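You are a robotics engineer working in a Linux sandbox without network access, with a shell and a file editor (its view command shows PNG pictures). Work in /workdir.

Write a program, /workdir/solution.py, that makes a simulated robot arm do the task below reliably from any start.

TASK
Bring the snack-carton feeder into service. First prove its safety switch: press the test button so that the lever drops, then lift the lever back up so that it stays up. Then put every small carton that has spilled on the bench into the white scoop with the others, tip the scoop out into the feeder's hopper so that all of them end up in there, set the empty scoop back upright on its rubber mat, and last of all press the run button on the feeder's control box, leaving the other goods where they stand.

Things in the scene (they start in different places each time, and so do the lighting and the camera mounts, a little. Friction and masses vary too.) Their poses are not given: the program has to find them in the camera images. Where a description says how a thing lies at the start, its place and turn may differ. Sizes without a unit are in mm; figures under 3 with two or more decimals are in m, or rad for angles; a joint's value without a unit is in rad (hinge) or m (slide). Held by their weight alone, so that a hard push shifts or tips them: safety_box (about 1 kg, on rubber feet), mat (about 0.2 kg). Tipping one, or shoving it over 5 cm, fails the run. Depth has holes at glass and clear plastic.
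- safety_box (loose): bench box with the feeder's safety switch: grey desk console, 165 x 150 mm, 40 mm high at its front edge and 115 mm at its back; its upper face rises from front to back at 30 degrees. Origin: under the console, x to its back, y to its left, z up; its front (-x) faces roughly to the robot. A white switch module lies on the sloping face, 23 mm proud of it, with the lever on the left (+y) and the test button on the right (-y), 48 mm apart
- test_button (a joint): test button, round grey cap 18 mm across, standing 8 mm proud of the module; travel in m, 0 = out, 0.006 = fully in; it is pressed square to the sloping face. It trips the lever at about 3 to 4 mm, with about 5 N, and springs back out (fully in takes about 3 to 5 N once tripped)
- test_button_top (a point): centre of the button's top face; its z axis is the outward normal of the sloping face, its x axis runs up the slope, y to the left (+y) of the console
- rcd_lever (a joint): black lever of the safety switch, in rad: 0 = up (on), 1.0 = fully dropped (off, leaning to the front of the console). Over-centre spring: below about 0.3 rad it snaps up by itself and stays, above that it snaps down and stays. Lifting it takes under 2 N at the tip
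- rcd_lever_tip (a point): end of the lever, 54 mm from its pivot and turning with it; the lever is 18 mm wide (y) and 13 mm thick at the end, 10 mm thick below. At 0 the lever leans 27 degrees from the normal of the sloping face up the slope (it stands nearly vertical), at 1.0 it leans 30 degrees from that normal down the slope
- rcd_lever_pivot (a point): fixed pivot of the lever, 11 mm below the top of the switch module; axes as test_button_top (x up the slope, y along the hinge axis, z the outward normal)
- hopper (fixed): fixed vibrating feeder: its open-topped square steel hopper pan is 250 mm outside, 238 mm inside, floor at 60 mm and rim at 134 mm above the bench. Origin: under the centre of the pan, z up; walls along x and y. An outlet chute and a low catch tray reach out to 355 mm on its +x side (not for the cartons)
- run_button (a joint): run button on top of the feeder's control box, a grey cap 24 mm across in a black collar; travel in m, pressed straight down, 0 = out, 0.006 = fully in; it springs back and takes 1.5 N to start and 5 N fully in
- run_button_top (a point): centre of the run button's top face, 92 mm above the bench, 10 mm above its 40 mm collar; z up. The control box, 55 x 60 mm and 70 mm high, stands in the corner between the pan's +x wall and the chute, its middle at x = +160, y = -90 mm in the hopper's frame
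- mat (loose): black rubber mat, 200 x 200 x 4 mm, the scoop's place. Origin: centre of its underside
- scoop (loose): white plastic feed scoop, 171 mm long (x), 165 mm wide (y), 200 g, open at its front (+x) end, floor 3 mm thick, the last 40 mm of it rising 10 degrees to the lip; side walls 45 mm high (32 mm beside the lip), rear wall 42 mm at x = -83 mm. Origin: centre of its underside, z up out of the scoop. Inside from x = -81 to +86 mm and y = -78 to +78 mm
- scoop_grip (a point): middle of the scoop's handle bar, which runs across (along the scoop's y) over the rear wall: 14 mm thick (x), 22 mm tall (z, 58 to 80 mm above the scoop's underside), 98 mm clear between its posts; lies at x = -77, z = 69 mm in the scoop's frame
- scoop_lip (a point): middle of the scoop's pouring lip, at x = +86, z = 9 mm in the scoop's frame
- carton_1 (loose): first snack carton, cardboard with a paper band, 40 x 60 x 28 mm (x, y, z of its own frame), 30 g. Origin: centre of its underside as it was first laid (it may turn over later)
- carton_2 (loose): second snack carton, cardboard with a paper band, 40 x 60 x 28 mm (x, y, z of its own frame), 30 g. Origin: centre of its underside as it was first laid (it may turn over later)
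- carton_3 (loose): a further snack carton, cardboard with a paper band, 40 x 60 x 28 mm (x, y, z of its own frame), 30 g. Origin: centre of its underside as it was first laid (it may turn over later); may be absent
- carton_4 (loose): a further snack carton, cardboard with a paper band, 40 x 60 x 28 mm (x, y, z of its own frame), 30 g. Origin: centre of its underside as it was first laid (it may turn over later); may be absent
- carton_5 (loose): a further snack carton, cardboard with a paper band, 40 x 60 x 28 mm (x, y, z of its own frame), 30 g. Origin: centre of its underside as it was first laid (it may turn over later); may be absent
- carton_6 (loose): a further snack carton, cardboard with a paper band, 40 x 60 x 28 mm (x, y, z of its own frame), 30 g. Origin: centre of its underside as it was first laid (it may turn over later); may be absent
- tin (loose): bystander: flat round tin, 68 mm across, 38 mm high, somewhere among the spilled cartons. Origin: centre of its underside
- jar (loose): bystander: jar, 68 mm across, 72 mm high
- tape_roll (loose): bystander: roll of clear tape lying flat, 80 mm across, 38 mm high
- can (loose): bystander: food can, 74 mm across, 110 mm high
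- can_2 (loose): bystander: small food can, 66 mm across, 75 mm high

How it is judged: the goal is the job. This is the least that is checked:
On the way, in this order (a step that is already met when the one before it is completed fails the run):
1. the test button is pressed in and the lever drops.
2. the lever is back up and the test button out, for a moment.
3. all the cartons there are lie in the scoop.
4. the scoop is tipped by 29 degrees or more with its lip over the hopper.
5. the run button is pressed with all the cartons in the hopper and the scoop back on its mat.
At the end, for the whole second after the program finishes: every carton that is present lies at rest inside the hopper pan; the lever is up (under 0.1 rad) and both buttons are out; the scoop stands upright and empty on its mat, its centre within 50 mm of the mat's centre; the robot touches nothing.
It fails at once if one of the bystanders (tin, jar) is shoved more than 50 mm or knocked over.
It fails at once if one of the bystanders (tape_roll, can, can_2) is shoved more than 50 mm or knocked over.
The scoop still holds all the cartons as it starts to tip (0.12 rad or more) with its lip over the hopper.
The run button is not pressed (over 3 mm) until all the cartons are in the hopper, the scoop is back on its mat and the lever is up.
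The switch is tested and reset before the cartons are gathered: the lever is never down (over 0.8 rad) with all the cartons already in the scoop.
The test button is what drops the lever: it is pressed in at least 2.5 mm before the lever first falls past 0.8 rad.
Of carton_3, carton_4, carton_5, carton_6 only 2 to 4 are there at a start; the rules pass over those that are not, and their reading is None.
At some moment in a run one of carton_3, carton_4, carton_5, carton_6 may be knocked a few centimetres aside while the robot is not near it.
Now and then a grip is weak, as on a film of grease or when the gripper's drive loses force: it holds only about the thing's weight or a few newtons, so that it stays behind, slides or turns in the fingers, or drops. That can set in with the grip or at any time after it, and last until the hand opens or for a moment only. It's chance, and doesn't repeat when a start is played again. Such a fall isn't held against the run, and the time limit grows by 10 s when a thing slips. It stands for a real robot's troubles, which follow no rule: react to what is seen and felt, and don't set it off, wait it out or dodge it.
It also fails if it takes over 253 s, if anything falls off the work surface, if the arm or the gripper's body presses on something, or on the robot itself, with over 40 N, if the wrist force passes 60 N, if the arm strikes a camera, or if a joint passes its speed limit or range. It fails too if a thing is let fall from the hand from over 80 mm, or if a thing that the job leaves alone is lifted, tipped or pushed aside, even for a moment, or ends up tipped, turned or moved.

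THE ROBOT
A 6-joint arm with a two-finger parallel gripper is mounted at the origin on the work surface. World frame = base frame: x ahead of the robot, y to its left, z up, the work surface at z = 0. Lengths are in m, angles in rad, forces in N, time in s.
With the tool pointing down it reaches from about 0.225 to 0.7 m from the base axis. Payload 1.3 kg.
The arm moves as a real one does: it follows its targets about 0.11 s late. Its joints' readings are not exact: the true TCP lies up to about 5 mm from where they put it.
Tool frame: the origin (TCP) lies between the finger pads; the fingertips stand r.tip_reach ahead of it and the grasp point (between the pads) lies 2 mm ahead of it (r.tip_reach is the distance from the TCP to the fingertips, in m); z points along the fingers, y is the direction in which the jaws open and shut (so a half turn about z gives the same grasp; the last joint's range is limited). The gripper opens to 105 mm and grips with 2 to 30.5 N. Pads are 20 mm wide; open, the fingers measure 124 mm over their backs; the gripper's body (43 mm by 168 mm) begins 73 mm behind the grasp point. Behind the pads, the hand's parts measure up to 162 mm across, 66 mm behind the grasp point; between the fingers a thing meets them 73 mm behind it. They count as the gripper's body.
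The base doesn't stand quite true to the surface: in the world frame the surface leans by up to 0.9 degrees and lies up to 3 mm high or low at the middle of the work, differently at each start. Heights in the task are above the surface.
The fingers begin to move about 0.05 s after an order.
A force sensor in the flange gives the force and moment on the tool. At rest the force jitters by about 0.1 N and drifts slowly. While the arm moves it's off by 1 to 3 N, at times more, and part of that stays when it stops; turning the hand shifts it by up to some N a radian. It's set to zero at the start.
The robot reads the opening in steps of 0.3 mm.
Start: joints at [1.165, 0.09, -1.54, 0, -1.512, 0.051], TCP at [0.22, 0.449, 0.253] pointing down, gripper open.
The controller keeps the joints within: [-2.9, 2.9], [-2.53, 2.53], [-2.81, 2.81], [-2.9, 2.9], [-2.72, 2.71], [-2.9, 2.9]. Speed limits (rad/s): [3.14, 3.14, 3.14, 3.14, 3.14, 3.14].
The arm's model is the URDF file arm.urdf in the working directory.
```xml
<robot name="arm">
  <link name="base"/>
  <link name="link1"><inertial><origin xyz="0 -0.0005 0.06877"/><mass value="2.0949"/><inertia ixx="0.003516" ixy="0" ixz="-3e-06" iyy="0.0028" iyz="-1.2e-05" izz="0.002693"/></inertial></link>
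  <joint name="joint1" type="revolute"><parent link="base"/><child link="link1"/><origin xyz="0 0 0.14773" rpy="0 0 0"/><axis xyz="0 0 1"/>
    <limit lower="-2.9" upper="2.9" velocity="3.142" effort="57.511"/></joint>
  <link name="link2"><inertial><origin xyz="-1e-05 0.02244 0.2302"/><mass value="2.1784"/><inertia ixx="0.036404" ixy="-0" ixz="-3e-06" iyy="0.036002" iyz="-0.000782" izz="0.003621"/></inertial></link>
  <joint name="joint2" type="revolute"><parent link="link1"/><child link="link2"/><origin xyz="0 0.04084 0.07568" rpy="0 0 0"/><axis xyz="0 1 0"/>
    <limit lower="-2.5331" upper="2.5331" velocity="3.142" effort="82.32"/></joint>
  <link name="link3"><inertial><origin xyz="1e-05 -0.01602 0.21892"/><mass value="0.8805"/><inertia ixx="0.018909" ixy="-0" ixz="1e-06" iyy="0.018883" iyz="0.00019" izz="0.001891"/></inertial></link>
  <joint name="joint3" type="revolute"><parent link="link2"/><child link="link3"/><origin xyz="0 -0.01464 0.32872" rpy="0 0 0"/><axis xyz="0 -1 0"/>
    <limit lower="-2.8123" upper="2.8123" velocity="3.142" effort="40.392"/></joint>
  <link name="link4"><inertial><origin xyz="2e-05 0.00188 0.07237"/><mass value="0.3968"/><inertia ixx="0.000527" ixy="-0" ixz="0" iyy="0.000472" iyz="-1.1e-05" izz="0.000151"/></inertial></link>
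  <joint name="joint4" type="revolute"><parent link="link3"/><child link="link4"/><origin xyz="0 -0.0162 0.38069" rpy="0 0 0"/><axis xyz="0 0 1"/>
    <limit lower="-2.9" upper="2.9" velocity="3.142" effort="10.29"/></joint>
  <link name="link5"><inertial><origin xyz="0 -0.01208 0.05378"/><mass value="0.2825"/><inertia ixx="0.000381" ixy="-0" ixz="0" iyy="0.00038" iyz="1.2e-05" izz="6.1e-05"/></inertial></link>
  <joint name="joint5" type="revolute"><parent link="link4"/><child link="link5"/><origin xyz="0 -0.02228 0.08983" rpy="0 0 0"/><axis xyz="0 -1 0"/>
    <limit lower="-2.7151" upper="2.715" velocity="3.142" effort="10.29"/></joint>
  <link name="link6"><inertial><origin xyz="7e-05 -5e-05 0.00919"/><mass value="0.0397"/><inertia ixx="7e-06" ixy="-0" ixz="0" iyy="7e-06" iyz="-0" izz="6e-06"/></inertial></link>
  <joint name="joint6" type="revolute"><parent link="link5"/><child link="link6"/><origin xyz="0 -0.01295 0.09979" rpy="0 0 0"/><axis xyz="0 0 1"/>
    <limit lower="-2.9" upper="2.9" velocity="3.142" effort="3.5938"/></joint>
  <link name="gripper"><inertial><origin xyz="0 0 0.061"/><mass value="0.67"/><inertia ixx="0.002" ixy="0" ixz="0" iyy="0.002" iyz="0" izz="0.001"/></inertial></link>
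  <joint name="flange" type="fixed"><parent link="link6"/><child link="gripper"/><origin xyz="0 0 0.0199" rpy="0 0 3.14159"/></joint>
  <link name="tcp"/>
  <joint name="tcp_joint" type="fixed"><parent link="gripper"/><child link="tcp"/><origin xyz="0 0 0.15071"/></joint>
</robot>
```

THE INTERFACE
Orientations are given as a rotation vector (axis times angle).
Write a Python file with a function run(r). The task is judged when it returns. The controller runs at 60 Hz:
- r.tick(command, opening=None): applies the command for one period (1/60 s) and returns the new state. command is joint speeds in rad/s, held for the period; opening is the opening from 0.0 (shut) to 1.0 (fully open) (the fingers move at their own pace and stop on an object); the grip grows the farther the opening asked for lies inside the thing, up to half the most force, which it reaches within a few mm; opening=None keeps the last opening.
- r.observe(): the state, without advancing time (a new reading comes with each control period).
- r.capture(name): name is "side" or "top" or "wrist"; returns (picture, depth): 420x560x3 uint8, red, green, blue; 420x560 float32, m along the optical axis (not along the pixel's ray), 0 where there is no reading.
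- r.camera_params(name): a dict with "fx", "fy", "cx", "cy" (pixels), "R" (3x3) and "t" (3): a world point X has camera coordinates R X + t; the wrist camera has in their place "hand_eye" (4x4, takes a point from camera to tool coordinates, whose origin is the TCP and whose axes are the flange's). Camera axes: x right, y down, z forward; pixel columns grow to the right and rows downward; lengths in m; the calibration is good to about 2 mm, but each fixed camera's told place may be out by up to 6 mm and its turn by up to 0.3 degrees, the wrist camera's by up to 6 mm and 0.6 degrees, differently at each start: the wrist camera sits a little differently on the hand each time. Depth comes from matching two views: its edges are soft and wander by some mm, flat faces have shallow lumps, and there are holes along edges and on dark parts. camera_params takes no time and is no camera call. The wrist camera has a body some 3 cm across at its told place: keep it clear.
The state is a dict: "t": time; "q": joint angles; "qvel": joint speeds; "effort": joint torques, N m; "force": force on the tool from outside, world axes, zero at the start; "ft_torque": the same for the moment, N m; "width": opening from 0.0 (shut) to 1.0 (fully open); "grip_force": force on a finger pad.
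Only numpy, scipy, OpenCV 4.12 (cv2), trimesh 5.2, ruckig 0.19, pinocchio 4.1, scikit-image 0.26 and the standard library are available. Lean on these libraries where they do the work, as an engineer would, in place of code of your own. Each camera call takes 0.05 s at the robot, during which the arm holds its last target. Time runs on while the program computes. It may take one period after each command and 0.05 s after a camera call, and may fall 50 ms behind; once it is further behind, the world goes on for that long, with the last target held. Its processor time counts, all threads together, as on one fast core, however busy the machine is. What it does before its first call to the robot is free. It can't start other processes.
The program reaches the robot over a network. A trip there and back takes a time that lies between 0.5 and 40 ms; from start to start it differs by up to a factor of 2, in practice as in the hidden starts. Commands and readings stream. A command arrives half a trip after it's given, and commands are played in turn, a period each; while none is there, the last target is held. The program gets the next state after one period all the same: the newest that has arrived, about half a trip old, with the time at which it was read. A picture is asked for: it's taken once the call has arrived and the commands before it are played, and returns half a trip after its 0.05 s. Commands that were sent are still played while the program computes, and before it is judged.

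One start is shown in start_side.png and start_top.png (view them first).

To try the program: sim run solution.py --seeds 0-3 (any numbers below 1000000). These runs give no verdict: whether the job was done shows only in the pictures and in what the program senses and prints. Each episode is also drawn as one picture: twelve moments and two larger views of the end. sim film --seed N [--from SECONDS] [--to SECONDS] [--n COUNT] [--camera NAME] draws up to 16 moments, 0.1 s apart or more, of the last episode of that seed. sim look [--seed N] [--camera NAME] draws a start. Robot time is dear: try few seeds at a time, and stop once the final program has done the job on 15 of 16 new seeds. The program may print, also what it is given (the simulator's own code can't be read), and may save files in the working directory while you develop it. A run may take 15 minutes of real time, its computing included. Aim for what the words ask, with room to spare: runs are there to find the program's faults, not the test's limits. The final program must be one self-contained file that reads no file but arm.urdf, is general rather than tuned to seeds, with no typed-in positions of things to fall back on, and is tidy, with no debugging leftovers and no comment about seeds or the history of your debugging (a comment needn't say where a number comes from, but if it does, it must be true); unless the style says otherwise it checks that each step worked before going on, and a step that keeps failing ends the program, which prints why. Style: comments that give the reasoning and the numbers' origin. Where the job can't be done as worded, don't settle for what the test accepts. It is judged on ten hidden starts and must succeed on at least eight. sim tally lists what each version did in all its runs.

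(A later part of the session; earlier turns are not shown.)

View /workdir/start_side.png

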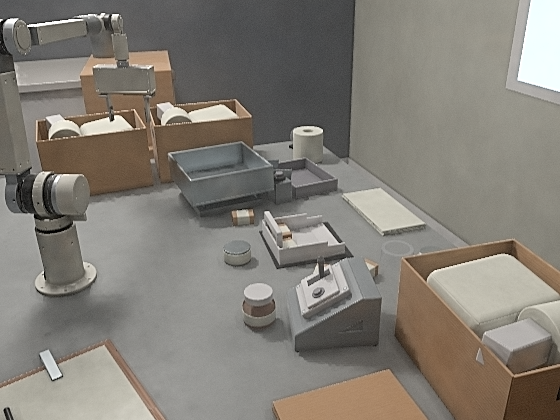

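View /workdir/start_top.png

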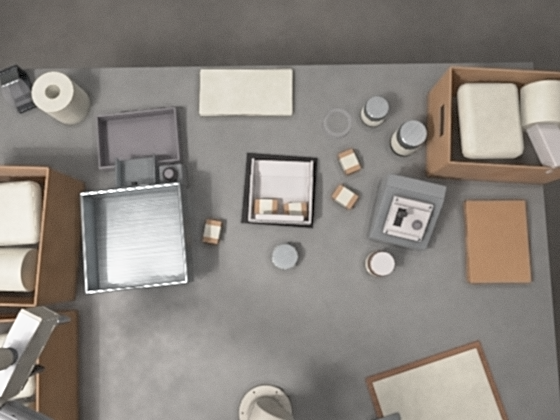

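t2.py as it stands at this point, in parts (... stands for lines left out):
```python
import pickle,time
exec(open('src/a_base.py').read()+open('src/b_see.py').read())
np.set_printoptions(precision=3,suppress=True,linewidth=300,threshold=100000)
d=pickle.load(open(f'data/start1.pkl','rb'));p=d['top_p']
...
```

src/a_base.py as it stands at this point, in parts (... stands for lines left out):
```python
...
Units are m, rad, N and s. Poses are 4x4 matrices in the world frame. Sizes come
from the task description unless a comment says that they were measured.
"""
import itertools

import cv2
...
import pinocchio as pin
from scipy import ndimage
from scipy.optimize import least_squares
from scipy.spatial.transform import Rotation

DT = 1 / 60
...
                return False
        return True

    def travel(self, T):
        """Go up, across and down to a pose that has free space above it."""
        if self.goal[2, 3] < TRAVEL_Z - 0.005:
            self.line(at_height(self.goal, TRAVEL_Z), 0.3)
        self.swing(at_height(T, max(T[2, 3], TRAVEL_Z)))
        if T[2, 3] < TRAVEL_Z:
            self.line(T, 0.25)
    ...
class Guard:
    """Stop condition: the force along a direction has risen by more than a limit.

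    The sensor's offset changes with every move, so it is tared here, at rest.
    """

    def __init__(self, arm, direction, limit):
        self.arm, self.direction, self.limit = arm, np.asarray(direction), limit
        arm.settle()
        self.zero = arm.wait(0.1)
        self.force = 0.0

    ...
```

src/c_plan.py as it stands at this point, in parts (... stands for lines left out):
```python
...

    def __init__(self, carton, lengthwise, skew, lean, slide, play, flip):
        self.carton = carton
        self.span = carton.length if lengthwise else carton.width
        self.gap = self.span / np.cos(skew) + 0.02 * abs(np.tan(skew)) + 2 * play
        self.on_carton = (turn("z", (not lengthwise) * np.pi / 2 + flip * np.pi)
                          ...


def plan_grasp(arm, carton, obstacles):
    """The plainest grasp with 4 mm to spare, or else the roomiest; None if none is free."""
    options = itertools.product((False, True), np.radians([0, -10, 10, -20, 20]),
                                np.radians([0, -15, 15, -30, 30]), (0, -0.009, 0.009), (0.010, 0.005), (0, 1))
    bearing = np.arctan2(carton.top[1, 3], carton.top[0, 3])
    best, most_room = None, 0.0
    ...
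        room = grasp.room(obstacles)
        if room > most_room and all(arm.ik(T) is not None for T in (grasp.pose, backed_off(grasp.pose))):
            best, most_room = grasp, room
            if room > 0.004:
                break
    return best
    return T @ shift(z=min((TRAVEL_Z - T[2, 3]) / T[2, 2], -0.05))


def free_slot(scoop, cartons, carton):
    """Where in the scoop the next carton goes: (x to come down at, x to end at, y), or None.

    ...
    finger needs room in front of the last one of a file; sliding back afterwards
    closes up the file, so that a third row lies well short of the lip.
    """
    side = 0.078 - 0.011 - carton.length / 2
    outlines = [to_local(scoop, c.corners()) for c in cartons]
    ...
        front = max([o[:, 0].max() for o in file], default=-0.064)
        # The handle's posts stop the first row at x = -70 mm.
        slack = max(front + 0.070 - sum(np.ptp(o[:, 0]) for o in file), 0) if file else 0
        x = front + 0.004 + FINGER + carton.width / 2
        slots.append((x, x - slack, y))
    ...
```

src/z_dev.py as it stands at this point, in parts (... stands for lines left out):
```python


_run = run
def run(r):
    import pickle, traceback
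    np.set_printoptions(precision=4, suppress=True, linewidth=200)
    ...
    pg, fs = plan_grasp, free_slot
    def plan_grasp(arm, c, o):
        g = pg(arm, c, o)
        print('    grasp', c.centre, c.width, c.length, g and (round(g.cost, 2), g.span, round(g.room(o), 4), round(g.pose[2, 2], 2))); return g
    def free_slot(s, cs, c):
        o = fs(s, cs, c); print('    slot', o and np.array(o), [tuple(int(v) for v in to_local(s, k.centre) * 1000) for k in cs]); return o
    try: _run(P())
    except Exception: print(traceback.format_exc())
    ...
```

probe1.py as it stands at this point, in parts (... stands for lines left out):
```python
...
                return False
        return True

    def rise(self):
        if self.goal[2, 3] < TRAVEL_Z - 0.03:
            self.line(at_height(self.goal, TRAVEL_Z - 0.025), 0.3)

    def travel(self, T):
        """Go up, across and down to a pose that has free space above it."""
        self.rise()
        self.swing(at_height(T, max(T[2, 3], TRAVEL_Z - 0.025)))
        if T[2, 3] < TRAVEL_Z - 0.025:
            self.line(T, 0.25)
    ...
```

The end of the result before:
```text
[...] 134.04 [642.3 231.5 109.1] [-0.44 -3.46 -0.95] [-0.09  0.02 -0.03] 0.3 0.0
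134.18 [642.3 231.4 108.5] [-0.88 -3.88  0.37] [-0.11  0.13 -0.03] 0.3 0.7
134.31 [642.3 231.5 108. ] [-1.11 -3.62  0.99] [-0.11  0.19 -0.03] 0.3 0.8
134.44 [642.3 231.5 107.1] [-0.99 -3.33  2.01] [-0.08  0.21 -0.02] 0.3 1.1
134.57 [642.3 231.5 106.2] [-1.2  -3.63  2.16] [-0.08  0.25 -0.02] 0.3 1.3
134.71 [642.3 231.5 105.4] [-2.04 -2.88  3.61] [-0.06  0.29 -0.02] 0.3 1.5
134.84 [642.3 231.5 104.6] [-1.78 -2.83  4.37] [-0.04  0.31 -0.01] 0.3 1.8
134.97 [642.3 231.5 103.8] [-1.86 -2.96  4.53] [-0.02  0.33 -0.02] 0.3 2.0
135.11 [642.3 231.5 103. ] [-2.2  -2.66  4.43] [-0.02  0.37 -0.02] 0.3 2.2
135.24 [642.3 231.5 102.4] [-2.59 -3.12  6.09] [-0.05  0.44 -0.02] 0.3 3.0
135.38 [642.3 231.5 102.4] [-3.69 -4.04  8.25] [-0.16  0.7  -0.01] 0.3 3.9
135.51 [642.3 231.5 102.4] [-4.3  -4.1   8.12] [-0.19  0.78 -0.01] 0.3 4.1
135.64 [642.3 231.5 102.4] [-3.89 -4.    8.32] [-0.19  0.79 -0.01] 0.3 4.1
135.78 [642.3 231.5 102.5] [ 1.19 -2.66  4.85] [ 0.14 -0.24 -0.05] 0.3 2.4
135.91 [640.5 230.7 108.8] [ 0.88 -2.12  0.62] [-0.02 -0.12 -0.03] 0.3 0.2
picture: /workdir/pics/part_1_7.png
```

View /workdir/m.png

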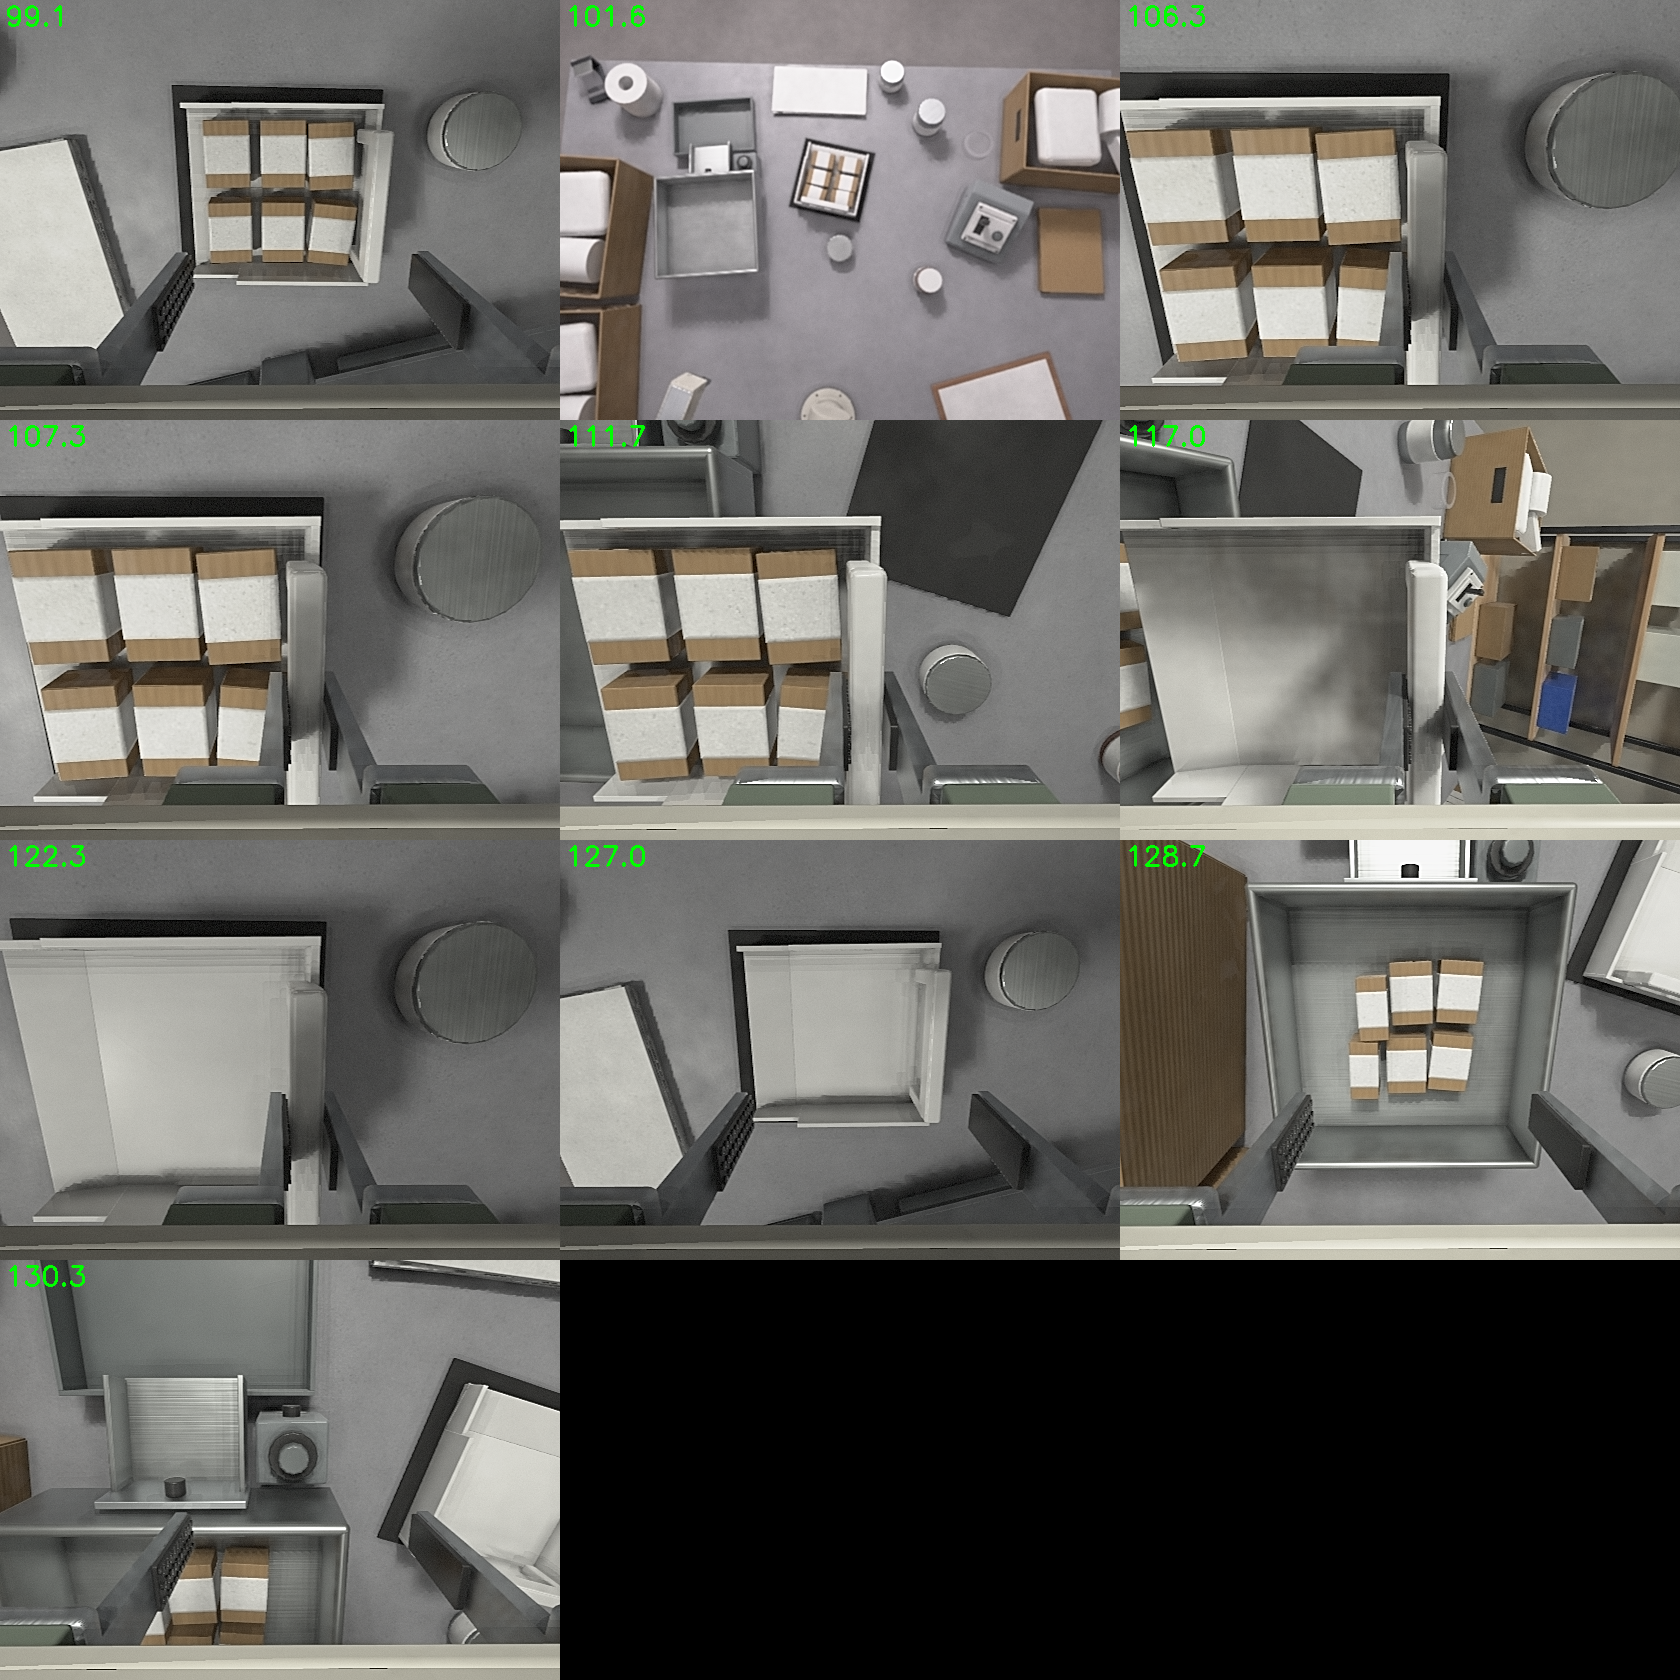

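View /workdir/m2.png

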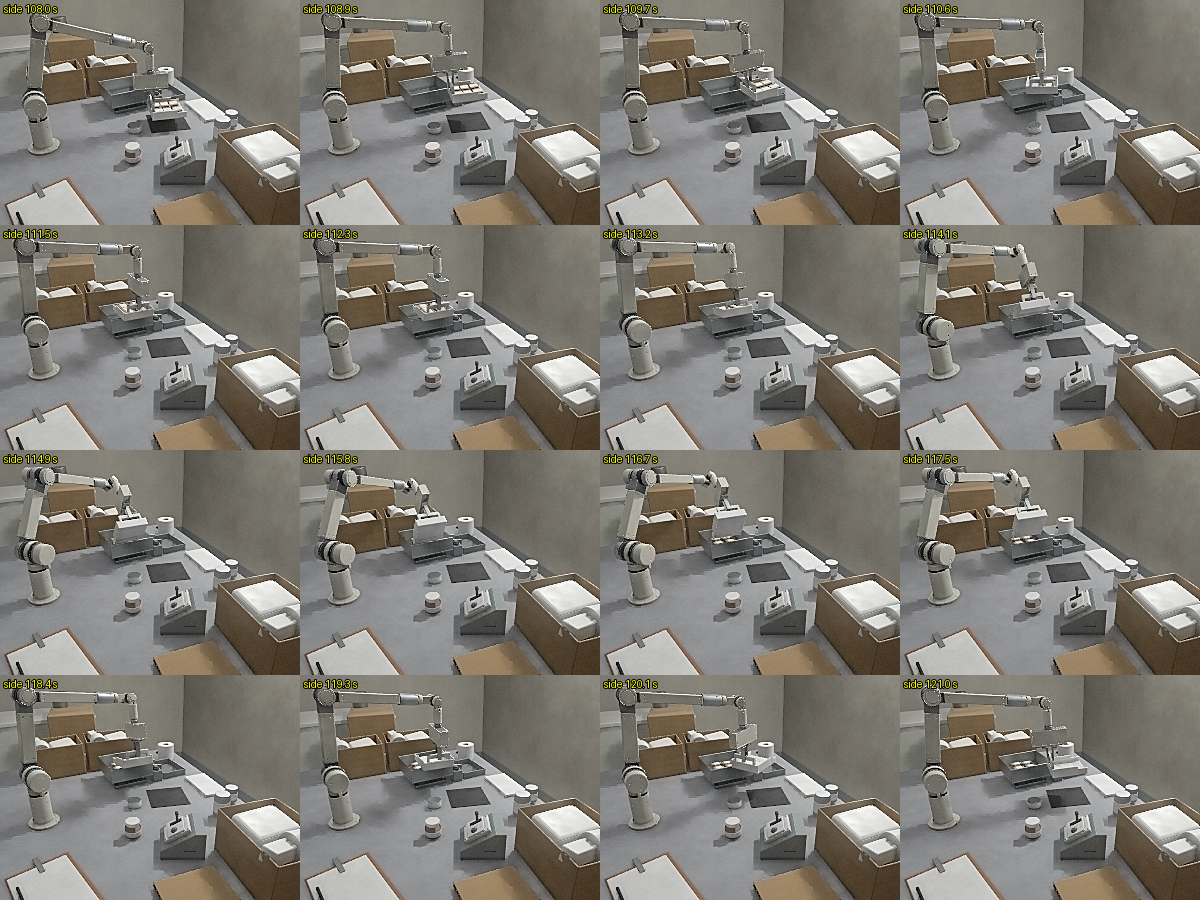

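```bash
cd /workdir; python - <<'E'
s=open('src/a_base.py').read()
s=s.replace("from scipy.spatial.transform import Rotation","from scipy.spatial import cKDTree\nfrom trimesh.registration import icp")
s=s.replace('''    def travel(self, T):''','''    def feel(self, T, speed, limit):
        """Advance along the fingers to a pose; stop and return False if something resists."""
        self.trim()
        if self.line(T, speed, Guard(self, -T[:3, 2], limit)):
            self.wait(0.1)
            return True
        # The target runs ahead of the arm: take it back, or the push would keep growing.
        ahead, here = self.target, np.array(self.state["q"])
        self.play(lambda s: ahead + s * (here - ahead), 0.05)
        return False

    def travel(self, T):''')
s=s.replace('''        arm.settle()
        self.zero = arm.wait(0.1)''','''        self.zero = arm.wait(0.15)''')
s=s.replace("so it is tared here, at rest.","so make a new one, at rest, each time.")
open('src/a_base.py','w').write(s)

s=open('src/b_see.py').read()
s=s.replace("        self.last = cost\n","").replace("                cartons[-1].score = score\n","")
s=s.replace('''        return self.valid & (normal @ direction > least * np.linalg.norm(normal, axis=2))''','''        return self.valid & (np.sum(normal * direction, axis=2) > least * np.linalg.norm(normal, axis=2))''')
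s=s.replace('''        cells = np.round((points[:, :2] - self.CORNER) / self.CELL).astype(int)
        inside = np.all((cells >= 0) & (cells < self.SHAPE), axis=1)
        points, cells = points[inside], cells[inside]
        self.bench = fit_bench(points[::5])
        heights = points[:, 2] - points[:, :2] @ self.bench[:2] - self.bench[2]
''','''        self.places = np.moveaxis(np.indices(self.SHAPE), 0, -1) * self.CELL + self.CORNER
        points = points[np.all((points[:, :2] > self.places[0, 0]) & (points[:, :2] < self.places[-1, -1]), axis=1)]
        self.bench = fit_bench(points[::5])
''').replace("np.maximum.at(grid, tuple(cells.T), heights)","np.maximum.at(grid, self.cells(points), self.above_bench(points))")
s=s.replace('''        self.heights = grid[tuple(nearest)]
        self.places = np.moveaxis(np.indices(self.SHAPE), 0, -1) * self.CELL + self.CORNER
''','''        self.heights = grid[tuple(nearest)]

    def cells(self, points):
        cells = np.round((points[:, :2] - self.CORNER) / self.CELL).astype(int)
        return tuple(np.clip(cells, 0, np.array(self.SHAPE) - 1).T)

    def above_bench(self, points):
        return points[:, 2] - points[:, :2] @ self.bench[:2] - self.bench[2]
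''')
s=s.replace("height = np.percentile(points[:, 2], 80) - relief.ground(spot)[2]","height = np.percentile(relief.above_bench(points), 80)")
s=s.replace('''def locate_switch(''','''class ScoopTracker:
    """Finds the scoop in any attitude, as what stands out over the scene without it."""

    def __init__(self, relief, scoop):
        self.relief = relief
        footprint = within(to_local(scoop, np.dstack([relief.places, relief.heights])), box(-105, 105, -105, 105, -50, 150))
        # Grown by 15 mm, since the two cameras may disagree by about that much.
        self.scenery = ndimage.maximum_filter(np.where(footprint, 0.004, relief.heights), 7)
        axes = [[np.linspace(c - h, c + h, int(2 * h / 0.007) + 2) for c, h in zip(*part)] for part in SCOOP]
        self.model = np.array([p for part in axes for p in itertools.product(*part)])

    def candidates(self, view):
        """The points that are neither scenery, nor a carton, nor the smear behind an edge."""
        towards = view.camera[:3, 3] - view.points
        solid = view.facing(towards / (np.linalg.norm(towards, axis=2, keepdims=True) + 1e-9), 0.3)
        points = thin_out(view.points[solid], 0.005)
        heights = self.relief.above_bench(points)
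        points = points[heights > self.scenery[self.relief.cells(points)] + 0.008]
        # All of a carton's band lies within 18 mm of its brown ends.
        cardboard = cKDTree(view.points[solid & view.brown][::3])
        return points[np.isinf(cardboard.query(points, distance_upper_bound=0.018)[0])]

    def fit(self, view, points, guesses):
        """The best pose that any of the guesses leads to, or None if none is convincing."""
        if len(points) < 60:
            return None
        points = points[::len(points) // 300 + 1]

        def moved(T, p):
            return T @ pin.exp6(p).homogeneous

        def polished(T):
            return moved(T, least_squares(lambda p: box_distance(to_local(moved(T, p), points), SCOOP), np.zeros(6),
                                          loss="cauchy", f_scale=0.002, x_scale=[0.01] * 3 + [0.1] * 3, max_nfev=15).x)

        def merit(T):
            """The share of the points explained, less a fine for parts that the camera sees through."""
            model = to_world(T, self.model)
            seen = cv2.remap(view.depth, view.pixels(model)[None].astype(np.float32), None, cv2.INTER_NEAREST)[0]
            return (np.mean(np.abs(box_distance(to_local(T, points), SCOOP)) < 0.004)
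                    - 2 * np.mean(seen > to_local(view.camera, model)[:, 2] + 0.015))

        rough = [np.linalg.inv(icp(points, self.model, np.linalg.inv(T), threshold=1e-8,
                                   reflection=False, scale=False)[0]) for T in guesses]
        best = max(map(polished, sorted(rough + guesses, key=merit)[-3:]), key=merit)
        return best if merit(best) > 0.55 else None

    def in_hand(self, view, grip):
        """Pose of the held scoop, which may have swung about its bar at `grip`."""
        points = self.candidates(view)
        points = points[within(to_local(grip, points), box(-80, 190, -100, 100, -200, 50))]
        return self.fit(view, points, [grip @ turn("y", swing) @ np.linalg.inv(GRIP) for swing in (0, 0.4, 0.8, 1.2)])

    def roughly(self, top_view):
        """The thickest cluster of candidates in a top view."""
        points = self.candidates(top_view)
        points = points[within(points, box(150, 850, -550, 550, -20, 260))]
        if len(points) < 20:
            raise StepFailed("the scoop is nowhere to be seen")
        return points[max(cKDTree(points).query_ball_point(points, 0.12), key=len)]

    def fallen(self, view, near):
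        """Pose of the scoop where it has fallen, tried from all sides."""
        points = self.candidates(view)
        points = points[np.linalg.norm(points - near, axis=1) < 0.18]
        middle = points.mean(axis=0) if len(points) else near
        leans = [turn("y", a) for a in (0, 0.7, -0.7, 1.4, -1.4, np.pi)] + [turn("x", a) for a in (0.8, -0.8)]
        return self.fit(view, points, [flat_pose(*middle, yaw) @ lean @ shift(0.02, 0, -0.03)
                                       for yaw in np.radians(np.arange(0, 360, 45)) for lean in leans])


def locate_switch(''')
s=s.replace("        depth = cv2.medianBlur(","        self.depth = depth = cv2.medianBlur(")
s=s.replace('''SCOOP_BAR = [box(-84, -70, -60, 60, 58, 80)]
SCOOP = SCOOP_BAR + [box(-85, 60, -82.5, 82.5, 0, 3), box(60, 86, -82.5, 82.5, 3, 7),
                     box(-85, -81, -82.5, 82.5, 0, 42),
                     box(-85, 46, -82.5, -78, 0, 45), box(-85, 46, 78, 82.5, 0, 45),
                     box(46, 86, -82.5, -78, 0, 32), box(46, 86, 78, 82.5, 0, 32)]
''','''SCOOP = [box(-84, -70, -60, 60, 58, 80),                                      # bar; length measured
         box(-84, -70, -60, -49, 3, 58), box(-84, -70, 49, 60, 3, 58),        # its posts
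         box(-85, 60, -82.5, 82.5, 0, 3), box(60, 86, -82.5, 82.5, 3, 7),     # floor and ramp
         box(-85, -81, -82.5, 82.5, 0, 42),
         box(-85, 46, -82.5, -78, 0, 45), box(-85, 46, 78, 82.5, 0, 45),
         box(46, 86, -82.5, -78, 0, 32), box(46, 86, 78, 82.5, 0, 32)]
LIP = shift(0.086, 0, 0.009)
# The TCP goes 6 mm below the bar's middle: the pads then span the bar's whole
# height, which is what bears the load's moment, and stay 7 mm over the rear wall.
GRIP = shift(-0.077, 0, 0.063)
''')
open('src/b_see.py','w').write(s)

s=open('src/c_plan.py').read()
s=s.replace("np.radians([0, -15, 15, -30, 30]), (0, -0.009, 0.009), (0.010, 0.005), (0, 1))","np.radians([0, -15, 15, -30, 30, -42, 42]), (0, -0.009, 0.009),\n                                (0.010, 0.005), (0, 1))")
s=s.replace("with 4 mm to spare","with 6 mm to spare").replace("if room > 0.004:","if room > 0.006:")
s=s.replace("def free_slot(scoop, cartons, carton):","def free_slot(scoop, cartons, width, length):")
a=s.index("def free_slot");s=s[:a]+s[a:].replace("carton.length","length").replace("carton.width","width").replace("side = 0.078 - 0.011 - length / 2","side = 0.037      # leaves 11 mm between a carton's end and the wall")
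open('src/c_plan.py','w').write(s)

s=open('src/d_job.py').read()
a=s.index("# The TCP goes 4 mm");b=s.index("class Job")
s=s[:a]+'''IN_SCOOP = box(-81, 76, -70, 70, 0, 38)           # for the centre of a carton that lies on its floor
OVER_SCOOP = box(-95, 95, -90, 90, -20, 120)
OVER_HOPPER = box(-125, 125, -125, 125, 50, 300)
CARRY_TILT = -0.05      # lip a little up, so that the load stays at the back
POUR_TILT = 1.0         # leaves the ramp at 47 degrees: enough for a friction of 1


class Slipped(Exception):
    """The scoop has moved in the fingers, or left them."""


def tilt_of(T):
    return np.arccos(np.clip(T[2, 2], -1, 1))


'''+s[b:]
s=s.replace('''        self.false_spots = []                   # cardboard-coloured, but no carton
''','''        self.false_spots = []                   # cardboard-coloured, but no carton
        self.count = 0                          # how many cartons there are known to be
        self.tracker = None
        self.hold = ACROSS                      # the hand's turn on the scoop's bar
        self.tipped = False                     # the full scoop has been tipped over the hopper
''')
s=s.replace('''returns the cardboard on the bench."""''','''returns the cardboard outside the scoop."""''')
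s=s.replace('''                if all(np.linalg.norm(spot - false) > 0.012 for false in self.false_spots)]''','''                if not within(to_local(self.scoop, spot), OVER_SCOOP)
                and all(np.linalg.norm(spot - false) > 0.012 for false in self.false_spots)]''')
s=s.replace('''        self.arm.travel(self.arm.nearest([over, over @ HALF_TURN]))
        self.arm.set_gap(MAX_OPENING)
        view = self.look()
''','''        view = self.look(self.arm.nearest([over, over @ HALF_TURN]))
''')
s=s.replace('''        if T is not None:
            self.arm.travel(T)
''','''        if T is not None:
            self.arm.rise()
            self.arm.set_gap(MAX_OPENING, wait=False)      # out of the middle of the picture
            self.arm.travel(T)
''')
# press
a=s.index("        guard, trace = Guard");b=s.index("    def lift_lever")
s=s[:a]+'''        guard = Guard(arm, normal, 7.5)
        arm.creep(tip_at(-0.010), 0.006, guard)
        force = (arm.wait(0.2) - guard.zero) @ normal
        depth = self.robot.tip_reach - to_local(button, arm.pose[:3, 3])[2]
        arm.line(tip_at(0.06), 0.12)
        self.say(f"pressed {1000 * depth:.1f} mm deep with {force:.1f} N")
        # The travel is 6 mm; a finger beside the cap would sink 8 mm or more.
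        return force > 4.5 and 0.0035 < depth < 0.009

'''+s[b:]
s=s.replace("Returns how far it was felt to give.","True if it was felt to go fully in.")
s=s.replace("travel = self.press(module @","self.press(module @").replace('''f"the lever dropped; the test button gave {1000 * travel:.1f} mm"''','"the lever has dropped"')
s=s.replace('''            travel = self.press(level_face(view, guess, box(-22, 22, -22, 22, -6, 7), (0.024, 0.024), "run button"))
            if travel > 0.004:
                self.say(f"the run button gave {1000 * travel:.1f} mm")
''','''            if self.press(level_face(view, guess, box(-22, 22, -22, 22, -5, 7), (0.024, 0.024), "run button")):
''')
a=s.index("    def pick(");b=s.index("        if not cartons:")
s=s[:a]+'''    def look_down_on(self, point, height):
        """A wrist view from straight over a point, or from as near to that as the arm reaches."""
        bearing = np.arctan2(point[1], point[0])
        return self.look(turn("z", bearing) @ shift(np.clip(np.hypot(*point[:2]), 0.24, 0.68), 0, height) @ DOWN)

    def pick(self, spot):
        """Take the carton nearest to a spot. Returns the grasp, or None if it failed."""
        arm = self.arm
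        view = self.look_down_on(spot, max(TRAVEL_Z, spot[2] + 0.12))
        # The carton may have been knocked some cm aside since the spot was seen.
        cartons = [c for c in find_cartons(view, self.relief.ground(spot), 0.08)
                   if np.linalg.norm(c.centre - spot) < 0.015 or not within(to_local(self.scoop, c.centre), IN_SCOOP)]
'''+s[b:]
s=s.replace('''        arm.trim()
        if arm.line(grasp.pose, 0.05, Guard(arm, -grasp.pose[:3, 2], 6.0)):
            arm.wait(0.1)
''','''        if arm.feel(grasp.pose, 0.05, 6.0):
''').replace('''        arm.trim()
        if arm.line(end, 0.04, Guard(arm, UP, 4.0)) and push.any():
            arm.line(shift(*push) @ end, 0.05)
        arm.wait(0.1)
''','''        if arm.feel(end, 0.04, 4.0) and np.any(push):
            arm.line(shift(*push) @ end, 0.05)
            arm.wait(0.1)
''').replace("push=np.zeros(3)","push=(0, 0, 0)")
s=s.replace('''        glass = self.top.clear_things(relief.ground(near), 0.35, 2)
        cells = np.round((glass[:, :2] - relief.CORNER) / relief.CELL).astype(int)
        taken[tuple(np.clip(cells, 0, np.array(relief.SHAPE) - 1).T)] = True
''','''        taken[relief.cells(self.top.clear_things(relief.ground(near), 0.35, 2))] = True
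        taken |= np.linalg.norm(relief.places - self.home[:2, 3], axis=2) < 0.11      # the mat
''')
a=s.index("    def load(");b=s.index("def run(r)")
s=s[:a]+'''    def set_aside(self, grasp):
        """Lay the held carton on open bench. Returns the place, or None if it was lost."""
        self.say("moving a carton into the open, to take it afresh")
        place = self.clear_place(grasp.carton.centre) + UP * (grasp.carton.height + 0.001)
        return place if self.set_down(grasp, flat_pose(*place, yaw_of(grasp.carton.top))) else None

    def load(self, spot, inside):
        """Try once to move the carton at a spot into the scoop, which holds `inside`.

        Returns where the carton lay, or None if it did not get there.
        """
        grasp = self.pick(spot)
        if grasp is None:
            return None
        origin = grasp.carton.centre
        if within(to_local(self.scoop, origin), OVER_SCOOP):
            self.set_aside(grasp)      # it may have hidden others, so the scoop needs a new look
            return None
        if not grasp.fits_scoop:
            place = self.set_aside(grasp)
            grasp = None if place is None else self.pick(place)
            if grasp is None:
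                return None
        carton = grasp.carton
        slot = free_slot(self.scoop, inside, carton.width, carton.length)
        if slot is None or not grasp.fits_scoop:
            self.set_aside(grasp)
            return None

        def top_at(x):
            """1.5 mm over the floor, which rises by 10 degrees from x = 46 mm on."""
            floor = 0.003 + max(x + carton.width / 2 - 0.046, 0) * np.tan(np.radians(10))
            return self.scoop @ shift(x, slot[2], floor + 0.0015 + carton.height)

        push = (top_at(slot[1]) - top_at(slot[0]))[:3, 3]
        return origin if self.set_down(grasp, top_at(slot[0]), push) else None

    def gather(self, inside, beside):
        """Fill the scoop until neither camera sees a carton outside it."""
        spots, tried = self.survey(), []
        # From above, a carton shows as a pair of spots about 46 mm apart.
        paired = sum(any(0.036 < np.linalg.norm(a - b) < 0.056 for b in spots) for a in spots)
        self.count = self.count or len(inside) + paired // 2
        for _ in range(14):
            # A carton that has fallen onto the scoop's wall or its load goes first,
            # and so does one that has fallen across the room that others need.
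            awry = [c for c in beside if within(to_local(self.scoop, c.centre), OVER_SCOOP)]
            if spots and not awry and free_slot(self.scoop, inside, *Carton.FACES[0][:2]) is None:
                awry = [max(inside, key=lambda c: to_local(self.scoop, c.centre)[0])]
            if not spots and not awry:
                if len(inside) < self.count:
                    raise StepFailed(f"only {len(inside)} of {self.count} cartons can be found")
                self.count = len(inside)
                return
            # Then comes whichever has been tried least: taking it may make room for the rest.
            spot = min([c.centre for c in awry] + spots,
                       key=lambda s: sum(np.linalg.norm(s - t) < 0.055 for t in tried))
            tried.append(spot)
            before = len(inside)
            origin = self.load(spot, inside)
            inside, beside = self.look_at_scoop()
            self.say(f"{len(inside)} cartons are in the scoop")
            went_well = origin is not None and len(inside) == before + 1
            spots = [s for s in spots if went_well and np.linalg.norm((s - origin)[:2]) > 0.04] or self.survey()
        raise StepFailed("cartons still lie outside the scoop after many tries")

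    def sweep_up(self):
        """Check the pour, and put any carton that missed the hopper into it by hand."""
        for _ in range(8):
            strays = [s for s in self.survey() if not within(to_local(self.hopper, s), OVER_HOPPER)]
            view = self.look_at_hopper()
            if not strays:
                seen = [c for c in find_cartons(view, to_world(self.hopper, [0, 0, HOPPER_FLOOR]), 0.17)
                        if within(to_local(self.hopper, c.centre), OVER_HOPPER)]
                if not seen:
                    raise StepFailed("no carton is to be seen in the hopper")
                # In a heap some are hidden, so the proof is that none is anywhere else.
                self.say(f"no carton is left outside the hopper; {len(seen)} of {self.count} show whole in it")
                return
            grasp = self.pick(strays[0])
            if grasp:
                # It goes where the heap is lowest, well away from the walls.
                heap = to_local(self.hopper, view.points[view.valid])
                z, x, y = min((heap[np.hypot(heap[:, 0] - x, heap[:, 1] - y) < 0.045, 2].max(initial=HOPPER_FLOOR), x, y)
                              for x, y in itertools.product((-0.055, 0, 0.055), repeat=2))
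                z += grasp.carton.height + (0.002 if grasp.fits_scoop else 0.03)      # a leaning hand hangs lower
                self.set_down(grasp, self.hopper @ shift(x, y, z))
        raise StepFailed("cartons still lie outside the hopper after many tries")

    # ---- scoop

    def holding(self, scoop):
        """The tool pose that holds the scoop at a pose."""
        return scoop @ GRIP @ self.hold

    def pouring(self, tilt, lip_height=0.1):
        """Tool pose with the scoop tilted over the pan's side wall that is nearer the mat.

        Level, the lip is over the pan's middle, so that a scoop that slips lands
        in the pan. As it tilts the lip sinks as far as the wall allows (16 mm
        under the scoop's floor), and draws back 50 mm to lay the load out flat.
        """
        side = np.sign(to_local(self.hopper, self.home[:3, 3])[1])
        x = np.interp(tilt, [0.35, POUR_TILT], [0, -0.05])
        lever = 0.119 + x if tilt > 0 else 0.171
        clearing = HOPPER_RIM + 0.016 + LIP[2, 3] / np.cos(tilt) - lever * np.tan(tilt)
        lip = self.hopper @ turn("z", -side * np.pi / 2) @ shift(x, 0, max(clearing, lip_height)) @ turn("y", tilt)
        return self.holding(lip @ np.linalg.inv(LIP))

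    def bar_moved(self):
        """A bar that turns forces the jaws apart, and one that is gone lets them shut."""
        return abs(self.arm.gap - 0.014) > 0.0025

    def haul(self, move, *how):
        """Make a move while watching the grip on the scoop."""
        if not move(*how, stop=self.bar_moved):
            raise Slipped

    def scoop_in_hand(self):
        view = self.look()
        return self.tracker.in_hand(view, self.arm.pose @ np.linalg.inv(self.hold))

    def take_scoop(self):
        """Grip the bar, and prove the grip on a 15 mm lift, from which nothing can spill."""
        arm = self.arm
        self.hold = ACROSS      # the turn in which the last joint also reaches the pouring pose
        if arm.ik(self.holding(self.scoop)) is None:
            self.hold = ACROSS @ HALF_TURN
        grasp = self.holding(self.scoop)
        arm.set_gap(0.034, wait=False)
        arm.travel(at_height(backed_off(grasp), max(backed_off(grasp)[2, 3], grasp[2, 3] + 0.12)))
        arm.line(backed_off(grasp))
        arm.line(grasp @ shift(z=-0.04))
        if not arm.feel(grasp, 0.05, 6.0):
            raise Slipped
        arm.set_gap(0)
        self.haul(arm.line, shift(z=0.015) @ arm.goal, 0.03)
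        seen = self.scoop_in_hand()
        # A sound grip presses with 15 N.
        if seen is None or arm.state["grip_force"] < 10:
            raise Slipped
        lip_due = arm.pose @ np.linalg.inv(self.holding(np.eye(4))) @ LIP
        if np.linalg.norm((seen @ LIP - lip_due)[:3, 3]) > 0.010:
            raise Slipped

    def lift_clear(self, scoop):
        """Raise the held scoop, now at that pose, until all of it is 16 mm over the hopper's rim."""
        lowest = to_world(scoop, self.tracker.model)[:, 2].min()
        return shift(z=max(self.hopper[2, 3] + HOPPER_RIM + 0.016 - lowest, 0)) @ self.arm.goal

    def pour(self):
        """Take the held scoop to the hopper, empty it and level it again."""
        arm, level = self.arm, self.pouring(CARRY_TILT)
        raised = self.lift_clear(shift(z=0.015) @ self.scoop)
        self.haul(arm.line, raised, 0.12)
        self.haul(arm.line, at_height(level, max(level[2, 3], raised[2, 3])), 0.15)
        if raised[2, 3] > level[2, 3]:
            self.haul(arm.line, level, 0.12)
        self.tipped = True
        self.haul(arm.follow, lambda s: self.pouring(CARRY_TILT + s * (POUR_TILT - CARRY_TILT)), 3.5)
        # Lifting the lip frees the cartons that lean on it. If one sticks, tip further.
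        for tilt in (POUR_TILT, POUR_TILT + 0.25):
            self.haul(arm.line, self.pouring(tilt, 0.14), 0.06)
            view = self.look()
            scoop = arm.pose @ np.linalg.inv(self.holding(np.eye(4)))
            if within(to_local(scoop, view.points[view.valid & view.brown]), box(-75, 80, -72, 72, 14, 60)).sum() < 200:
                break
        self.haul(arm.follow, lambda s: self.pouring((1 - s) * tilt, 0.14), 1.8)

    def bring_home(self, swing=0.0):
        """Set the held scoop on its mat; `swing` is the angle by which it hangs lip down.

        The hand stays upright. A hanging scoop lands on its lip and is laid down
        along an arc about it, which turns the bar square in the fingers again.
        """
        arm = self.arm

        def hand_at(angle, lift):
            T = self.holding(self.home)
            T[:3, 3] = (self.home @ LIP @ turn("y", angle) @ np.linalg.inv(LIP) @ GRIP)[:3, 3] + UP * lift
            return T

        def gone():
            return arm.gap < 0.008

        above = hand_at(swing, 0.022)
        for T in (at_height(above, max(arm.goal[2, 3], above[2, 3])), above):
            if not arm.line(T, 0.17, gone):
                return
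        if swing > 0.05:
            arm.follow(lambda s: hand_at((1 - s) * swing, 0.022 - 0.008 * s), 2.0, gone)
        arm.settle()
        # The limit is over the full scoop's weight, 4 N, so that it is sure to stand.
        arm.creep(hand_at(0, -0.002), 0.02, Guard(arm, UP, 5.0))
        arm.wait(0.1)

    def rescue_scoop(self):
        """After a slip: if the scoop is still between the fingers, get it onto its mat."""
        arm = self.arm
        scoop = self.scoop_in_hand() if arm.opening == 0 and arm.gap > 0.008 else None
        if scoop is None:
            return
        if np.linalg.norm((arm.goal - self.holding(self.home))[:2, 3]) > 0.02 or arm.goal[2, 3] > 0.18:
            # It may swing further once it hangs free, and again when the hand is upright.
            for _ in range(3):
                raised = self.lift_clear(scoop)
                arm.line(raised, 0.12)
                arm.line(flat_pose(*raised[:3, 3], yaw_of(raised)) @ DOWN, 0.15)
                scoop = self.scoop_in_hand() if arm.gap > 0.008 else None
                if scoop is None or self.lift_clear(scoop)[2, 3] < arm.goal[2, 3] + 0.005:
                    break
        if arm.gap > 0.008:
            self.bring_home(0.0 if scoop is None else max(np.arcsin(-scoop[2, 0]), 0.0))

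    def use_scoop(self, pour):
        """Take the scoop from wherever it is, pour it out if asked, and leave it on its mat."""
        arm = self.arm
        try:
            self.take_scoop()
            if pour:
                self.pour()
            else:
                self.haul(arm.line, self.lift_clear(shift(z=0.015) @ self.scoop), 0.12)
            self.bring_home()
        except Slipped:
            self.say("the grip on the scoop is not holding")
            self.rescue_scoop()
        arm.set_gap(0.034)
        arm.line(backed_off(arm.goal))

    def on_mat(self):
        """The scoop stands flat within 20 mm of where it stood at the start."""
        offset = to_local(self.home, self.scoop[:3, 3])
        return np.hypot(*offset[:2]) < 0.02 and abs(offset[2]) < 0.005 and tilt_of(self.scoop) < 0.06

    def find_scoop(self):
        """Update the pose of a scoop that has been let go. Returns as look_at_scoop, if on its mat."""
        if np.linalg.norm((self.arm.goal - self.holding(self.home))[:2, 3]) < 0.02:
            self.scoop = self.home
            with contextlib.suppress(StepFailed):
                return self.look_at_scoop()
        self.say("looking for the scoop")
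        self.arm.line(at_height(self.arm.goal, max(self.arm.goal[2, 3], 0.3)))
        self.survey()
        cluster = self.tracker.roughly(self.top)
        near = cluster.mean(axis=0)
        self.scoop = self.tracker.fallen(self.look_down_on(near, max(0.25, cluster[:, 2].max() + 0.12)), near)
        if self.scoop is None:
            raise StepFailed("the scoop has fallen, and how it lies cannot be made out")
        if tilt_of(self.scoop) > 1.15:
            raise StepFailed("the scoop has fallen over, and its handle cannot be reached")
        return self.look_at_scoop() if self.on_mat() else ([], [])

    def feed_hopper(self):
        """One round does it. More are needed only when the scoop slips."""
        inside, beside = self.look_at_scoop()
        self.home = self.scoop
        for _ in range(5):
            if self.on_mat() and not self.tipped:
                self.gather(inside, beside)
                self.tracker = ScoopTracker(self.relief, self.scoop)
            in_pan = within(to_local(self.hopper, (self.scoop @ LIP)[:3, 3]), OVER_HOPPER)
            self.use_scoop(pour=self.on_mat() or in_pan)
            inside, beside = self.find_scoop()
            if self.tipped and self.on_mat() and not inside:
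                self.say("the scoop is back on its mat, empty")
                return
        raise StepFailed("the scoop could not be emptied and put back")

    def do(self):
        self.remember_fixtures(self.look_at_hopper(), self.hopper, box(-135, 200, -135, 135, 66, 145))
        self.prove_switch()
        self.feed_hopper()
        self.sweep_up()
        self.start_feeder()


'''+s[b:]
open('src/d_job.py','w').write(s)
s=open('src/a_base.py').read()
s=s.replace("import itertools","import contextlib\nimport itertools")
s=s.replace('''    def travel(self, T):
        """Go up, across and down to a pose that has free space above it."""
        if self.goal[2, 3] < TRAVEL_Z - 0.005:
            self.line(at_height(self.goal, TRAVEL_Z), 0.3)
''','''    def rise(self):
        if self.goal[2, 3] < TRAVEL_Z - 0.005:
            self.line(at_height(self.goal, TRAVEL_Z), 0.3)

    def travel(self, T):
        """Go up, across and down to a pose that has free space above it."""
        self.rise()
''')
open('src/a_base.py','w').write(s)
s=open('src/d_job.py').read().replace("over = self.scoop @ shift(-0.01, 0, 0.19) @ ACROSS","over = at_height(self.scoop @ shift(-0.01) @ ACROSS, TRAVEL_Z)");open('src/d_job.py','w').write(s)
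s=open('src/z_dev.py').read().replace("def free_slot(s, cs, c)","def free_slot(s, cs, *c)").replace("fs(s, cs, c)","fs(s, cs, *c)").replace("g and (round(g.cost, 2), g.span, round(g.room(o), 4), round(g.pose[2, 2], 2))","g and np.array([g.cost, g.span, g.room(o), g.pose[2, 2]])")
s=s.replace("    try: _run","""    ih, fa = ScoopTracker.in_hand, ScoopTracker.fallen
    def in_hand(s, v, g):
        T = ih(s, v, g); print('    in hand', None if T is None else pin.log6(np.linalg.inv(g) @ T @ GRIP).vector); return T
    def fallen(s, v, n):
        T = fa(s, v, n); print('    fallen', n, None if T is None else (T[:3, 3], tilt_of(T), yaw_of(T))); return T
    ScoopTracker.in_hand, ScoopTracker.fallen = in_hand, fallen
    try: _run""")
open('src/z_dev.py','w').write(s)
E
time bash go.sh 0-3
```

```text
seed 0: ran (125.12 s, 4.06 s of it while the program computed)
  peaks (forces smoothed over 0.04 s; joint_speed as a share of its limit): {'wrist_N': 11.41, 'joint_speed': 0.72}
  printed:
      10.7 s  pressed 8.7 mm deep with 7.0 N
      11.4 s  the lever has dropped
      17.7 s  the lever is up again
        slot [ 0.009  0.009 -0.037] [(-45, 40, 17), (-47, -36, 16)]
        grasp [ 0.5826 -0.2629  0.0142] 0.04 0.06 [ 0.4     0.04    0.0255 -1.    ]
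        slot [ 0.009  0.009 -0.037] [(-45, 40, 17), (-47, -36, 16)]
      34.5 s  3 cartons are in the scoop
        slot [0.0101 0.0054 0.037 ] [(7, -37, 17), (-45, -36, 17), (-44, 41, 17)]
        grasp [0.4704 0.196  0.0184] 0.04 0.06 [ 4.8154  0.06    0.0111 -0.9659]
      41.2 s  moving a carton into the open, to take it afresh
        grasp [0.4171 0.1042 0.0177] 0.04 0.06 [ 0.4     0.04    0.0315 -1.    ]
        slot [0.0101 0.0054 0.037 ] [(7, -37, 17), (-45, -36, 17), (-44, 41, 17)]
      58.7 s  4 cartons are in the scoop
        slot [0.0589 0.0466 0.037 ] [(-48, 41, 17), (5, 36, 16), (-46, -35, 16), (5, -37, 16)]
        grasp [ 0.3609 -0.2606  0.0145] 0.04 0.06 [ 3.4     0.06    0.0139 -1.    ]
      64.0 s  moving a carton into the open, to take it afresh
        grasp [ 0.3409 -0.3693  0.0136] 0.04 0.06 [ 0.4     0.04    0.0292 -1.    ]
        slot [0.0589 0.0466 0.037 ] [(-48, 41, 17), (5, 36, 16), (-46, -35, 16), (5, -37, 16)]
      82.4 s  5 cartons are in the scoop
        slot [ 0.0616  0.0496 -0.037 ] [(7, -37, 17), (-45, -36, 17), (-8, 35, 17), (-46, 41, 17), (42, 36, 19)]
      84.5 s  no carton at [ 0.41 -0.24]
      86.1 s  5 cartons are in the scoop
        in hand [ 0.0032  0.0018  0.0003  0.0371 -0.0278 -0.0024]
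     112.0 s  the scoop is back on its mat, empty
     115.6 s  no carton is left outside the hopper; 5 of 5 show whole in it
     123.1 s  pressed 7.7 mm deep with 8.7 N
    Done: the feeder is in service.
seed 1: ran (114.26 s, 3.74 s of it while the program computed)
  peaks (forces smoothed over 0.04 s; joint_speed as a share of its limit): {'wrist_N': 10.23, 'joint_speed': 0.72}
  printed:
      10.9 s  pressed 8.3 mm deep with 7.8 N
      11.5 s  the lever has dropped
      17.9 s  the lever is up again
        slot [0.006 0.006 0.037] [(-49, 40, 16), (-44, -36, 16)]
        grasp [ 0.6532 -0.128   0.0101] 0.04 0.06 [ 0.4     0.04    0.0382 -1.    ]
        slot [0.006 0.006 0.037] [(-49, 40, 16), (-44, -36, 16)]
      34.5 s  3 cartons are in the scoop
        slot [ 0.0082  0.0047 -0.037 ] [(-48, 36, 16), (4, 31, 15), (-45, -40, 16)]
        grasp [ 0.5585 -0.2049  0.0115] 0.04 0.06 [ 0.4     0.04    0.0438 -1.    ]
        slot [ 0.0082  0.0047 -0.037 ] [(-48, 36, 16), (4, 31, 15), (-45, -40, 16)]
      46.8 s  4 cartons are in the scoop
        slot [ 0.0587  0.0444 -0.037 ] [(-47, -38, 16), (4, -35, 16), (5, 35, 16), (-51, 39, 16)]
        grasp [0.3873 0.1569 0.0142] 0.04 0.06 [ 3.4     0.06    0.0364 -1.    ]
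      53.5 s  moving a carton into the open, to take it afresh
        grasp [0.3092 0.1212 0.0151] 0.04 0.06 [ 0.4     0.04    0.0219 -1.    ]
        slot [ 0.0587  0.0444 -0.037 ] [(-47, -38, 16), (4, -35, 16), (5, 35, 16), (-51, 39, 16)]
      72.4 s  5 cartons are in the scoop
        slot [0.0581 0.0477 0.037 ] [(-10, -33, 16), (-48, -35, 16), (41, -37, 17), (4, 36, 16), (-49, 40, 16)]
      74.5 s  no carton at [0.44 0.1 ]
      76.2 s  5 cartons are in the scoop
        in hand [-0.0012  0.0002 -0.0003 -0.001   0.0267 -0.0024]
     101.4 s  the scoop is back on its mat, empty
     105.1 s  no carton is left outside the hopper; 5 of 5 show whole in it
     112.2 s  pressed 6.6 mm deep with 8.8 N
    Done: the feeder is in service.
seed 2: ran (86.78 s, 2.41 s of it while the program computed)
  peaks (forces smoothed over 0.04 s; joint_speed as a share of its limit): {'wrist_N': 12.77, 'joint_speed': 0.73}
  printed:
      10.3 s  pressed 7.0 mm deep with 9.3 N
      11.0 s  the lever has dropped
      17.3 s  the lever is up again
        slot [0.0073 0.0053 0.037 ] [(-47, 38, 17), (-43, -36, 16)]
        grasp [ 0.6688 -0.2288  0.0093] 0.04 0.06 [ 0.4     0.04    0.0285 -1.    ]
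        slot [0.0073 0.0053 0.037 ] [(-47, 38, 17), (-43, -36, 16)]
      35.1 s  3 cartons are in the scoop
        slot [ 0.0118  0.0077 -0.037 ] [(-43, -35, 16), (5, 38, 16), (-50, 39, 17)]
        grasp [0.4141 0.1588 0.0139] 0.04 0.06 [ 0.4     0.04    0.0182 -1.    ]
        slot [ 0.0118  0.0077 -0.037 ] [(-43, -35, 16), (5, 38, 16), (-50, 39, 17)]
      48.8 s  4 cartons are in the scoop
        in hand [-0.0001  0.0009 -0.      0.0085 -0.0079 -0.0193]
      73.8 s  the scoop is back on its mat, empty
      77.4 s  no carton is left outside the hopper; 4 of 4 show whole in it
      84.8 s  pressed 6.9 mm deep with 8.7 N
    Done: the feeder is in service.
seed 3: ran (12.66 s, 0.47 s of it while the program computed)
  peaks (forces smoothed over 0.04 s; joint_speed as a share of its limit): {'wrist_N': 7.71, 'joint_speed': 0.41}
  printed:
      10.6 s  pressed 9.0 mm deep with 6.2 N
    Stopped: what the wrist camera sees has not the size of the switch module.
4 run
seed 3 drawn, picture: /workdir/pics/film_36_3.png

real	1m42.390s
user	0m0.058s
sys	0m0.025s
```

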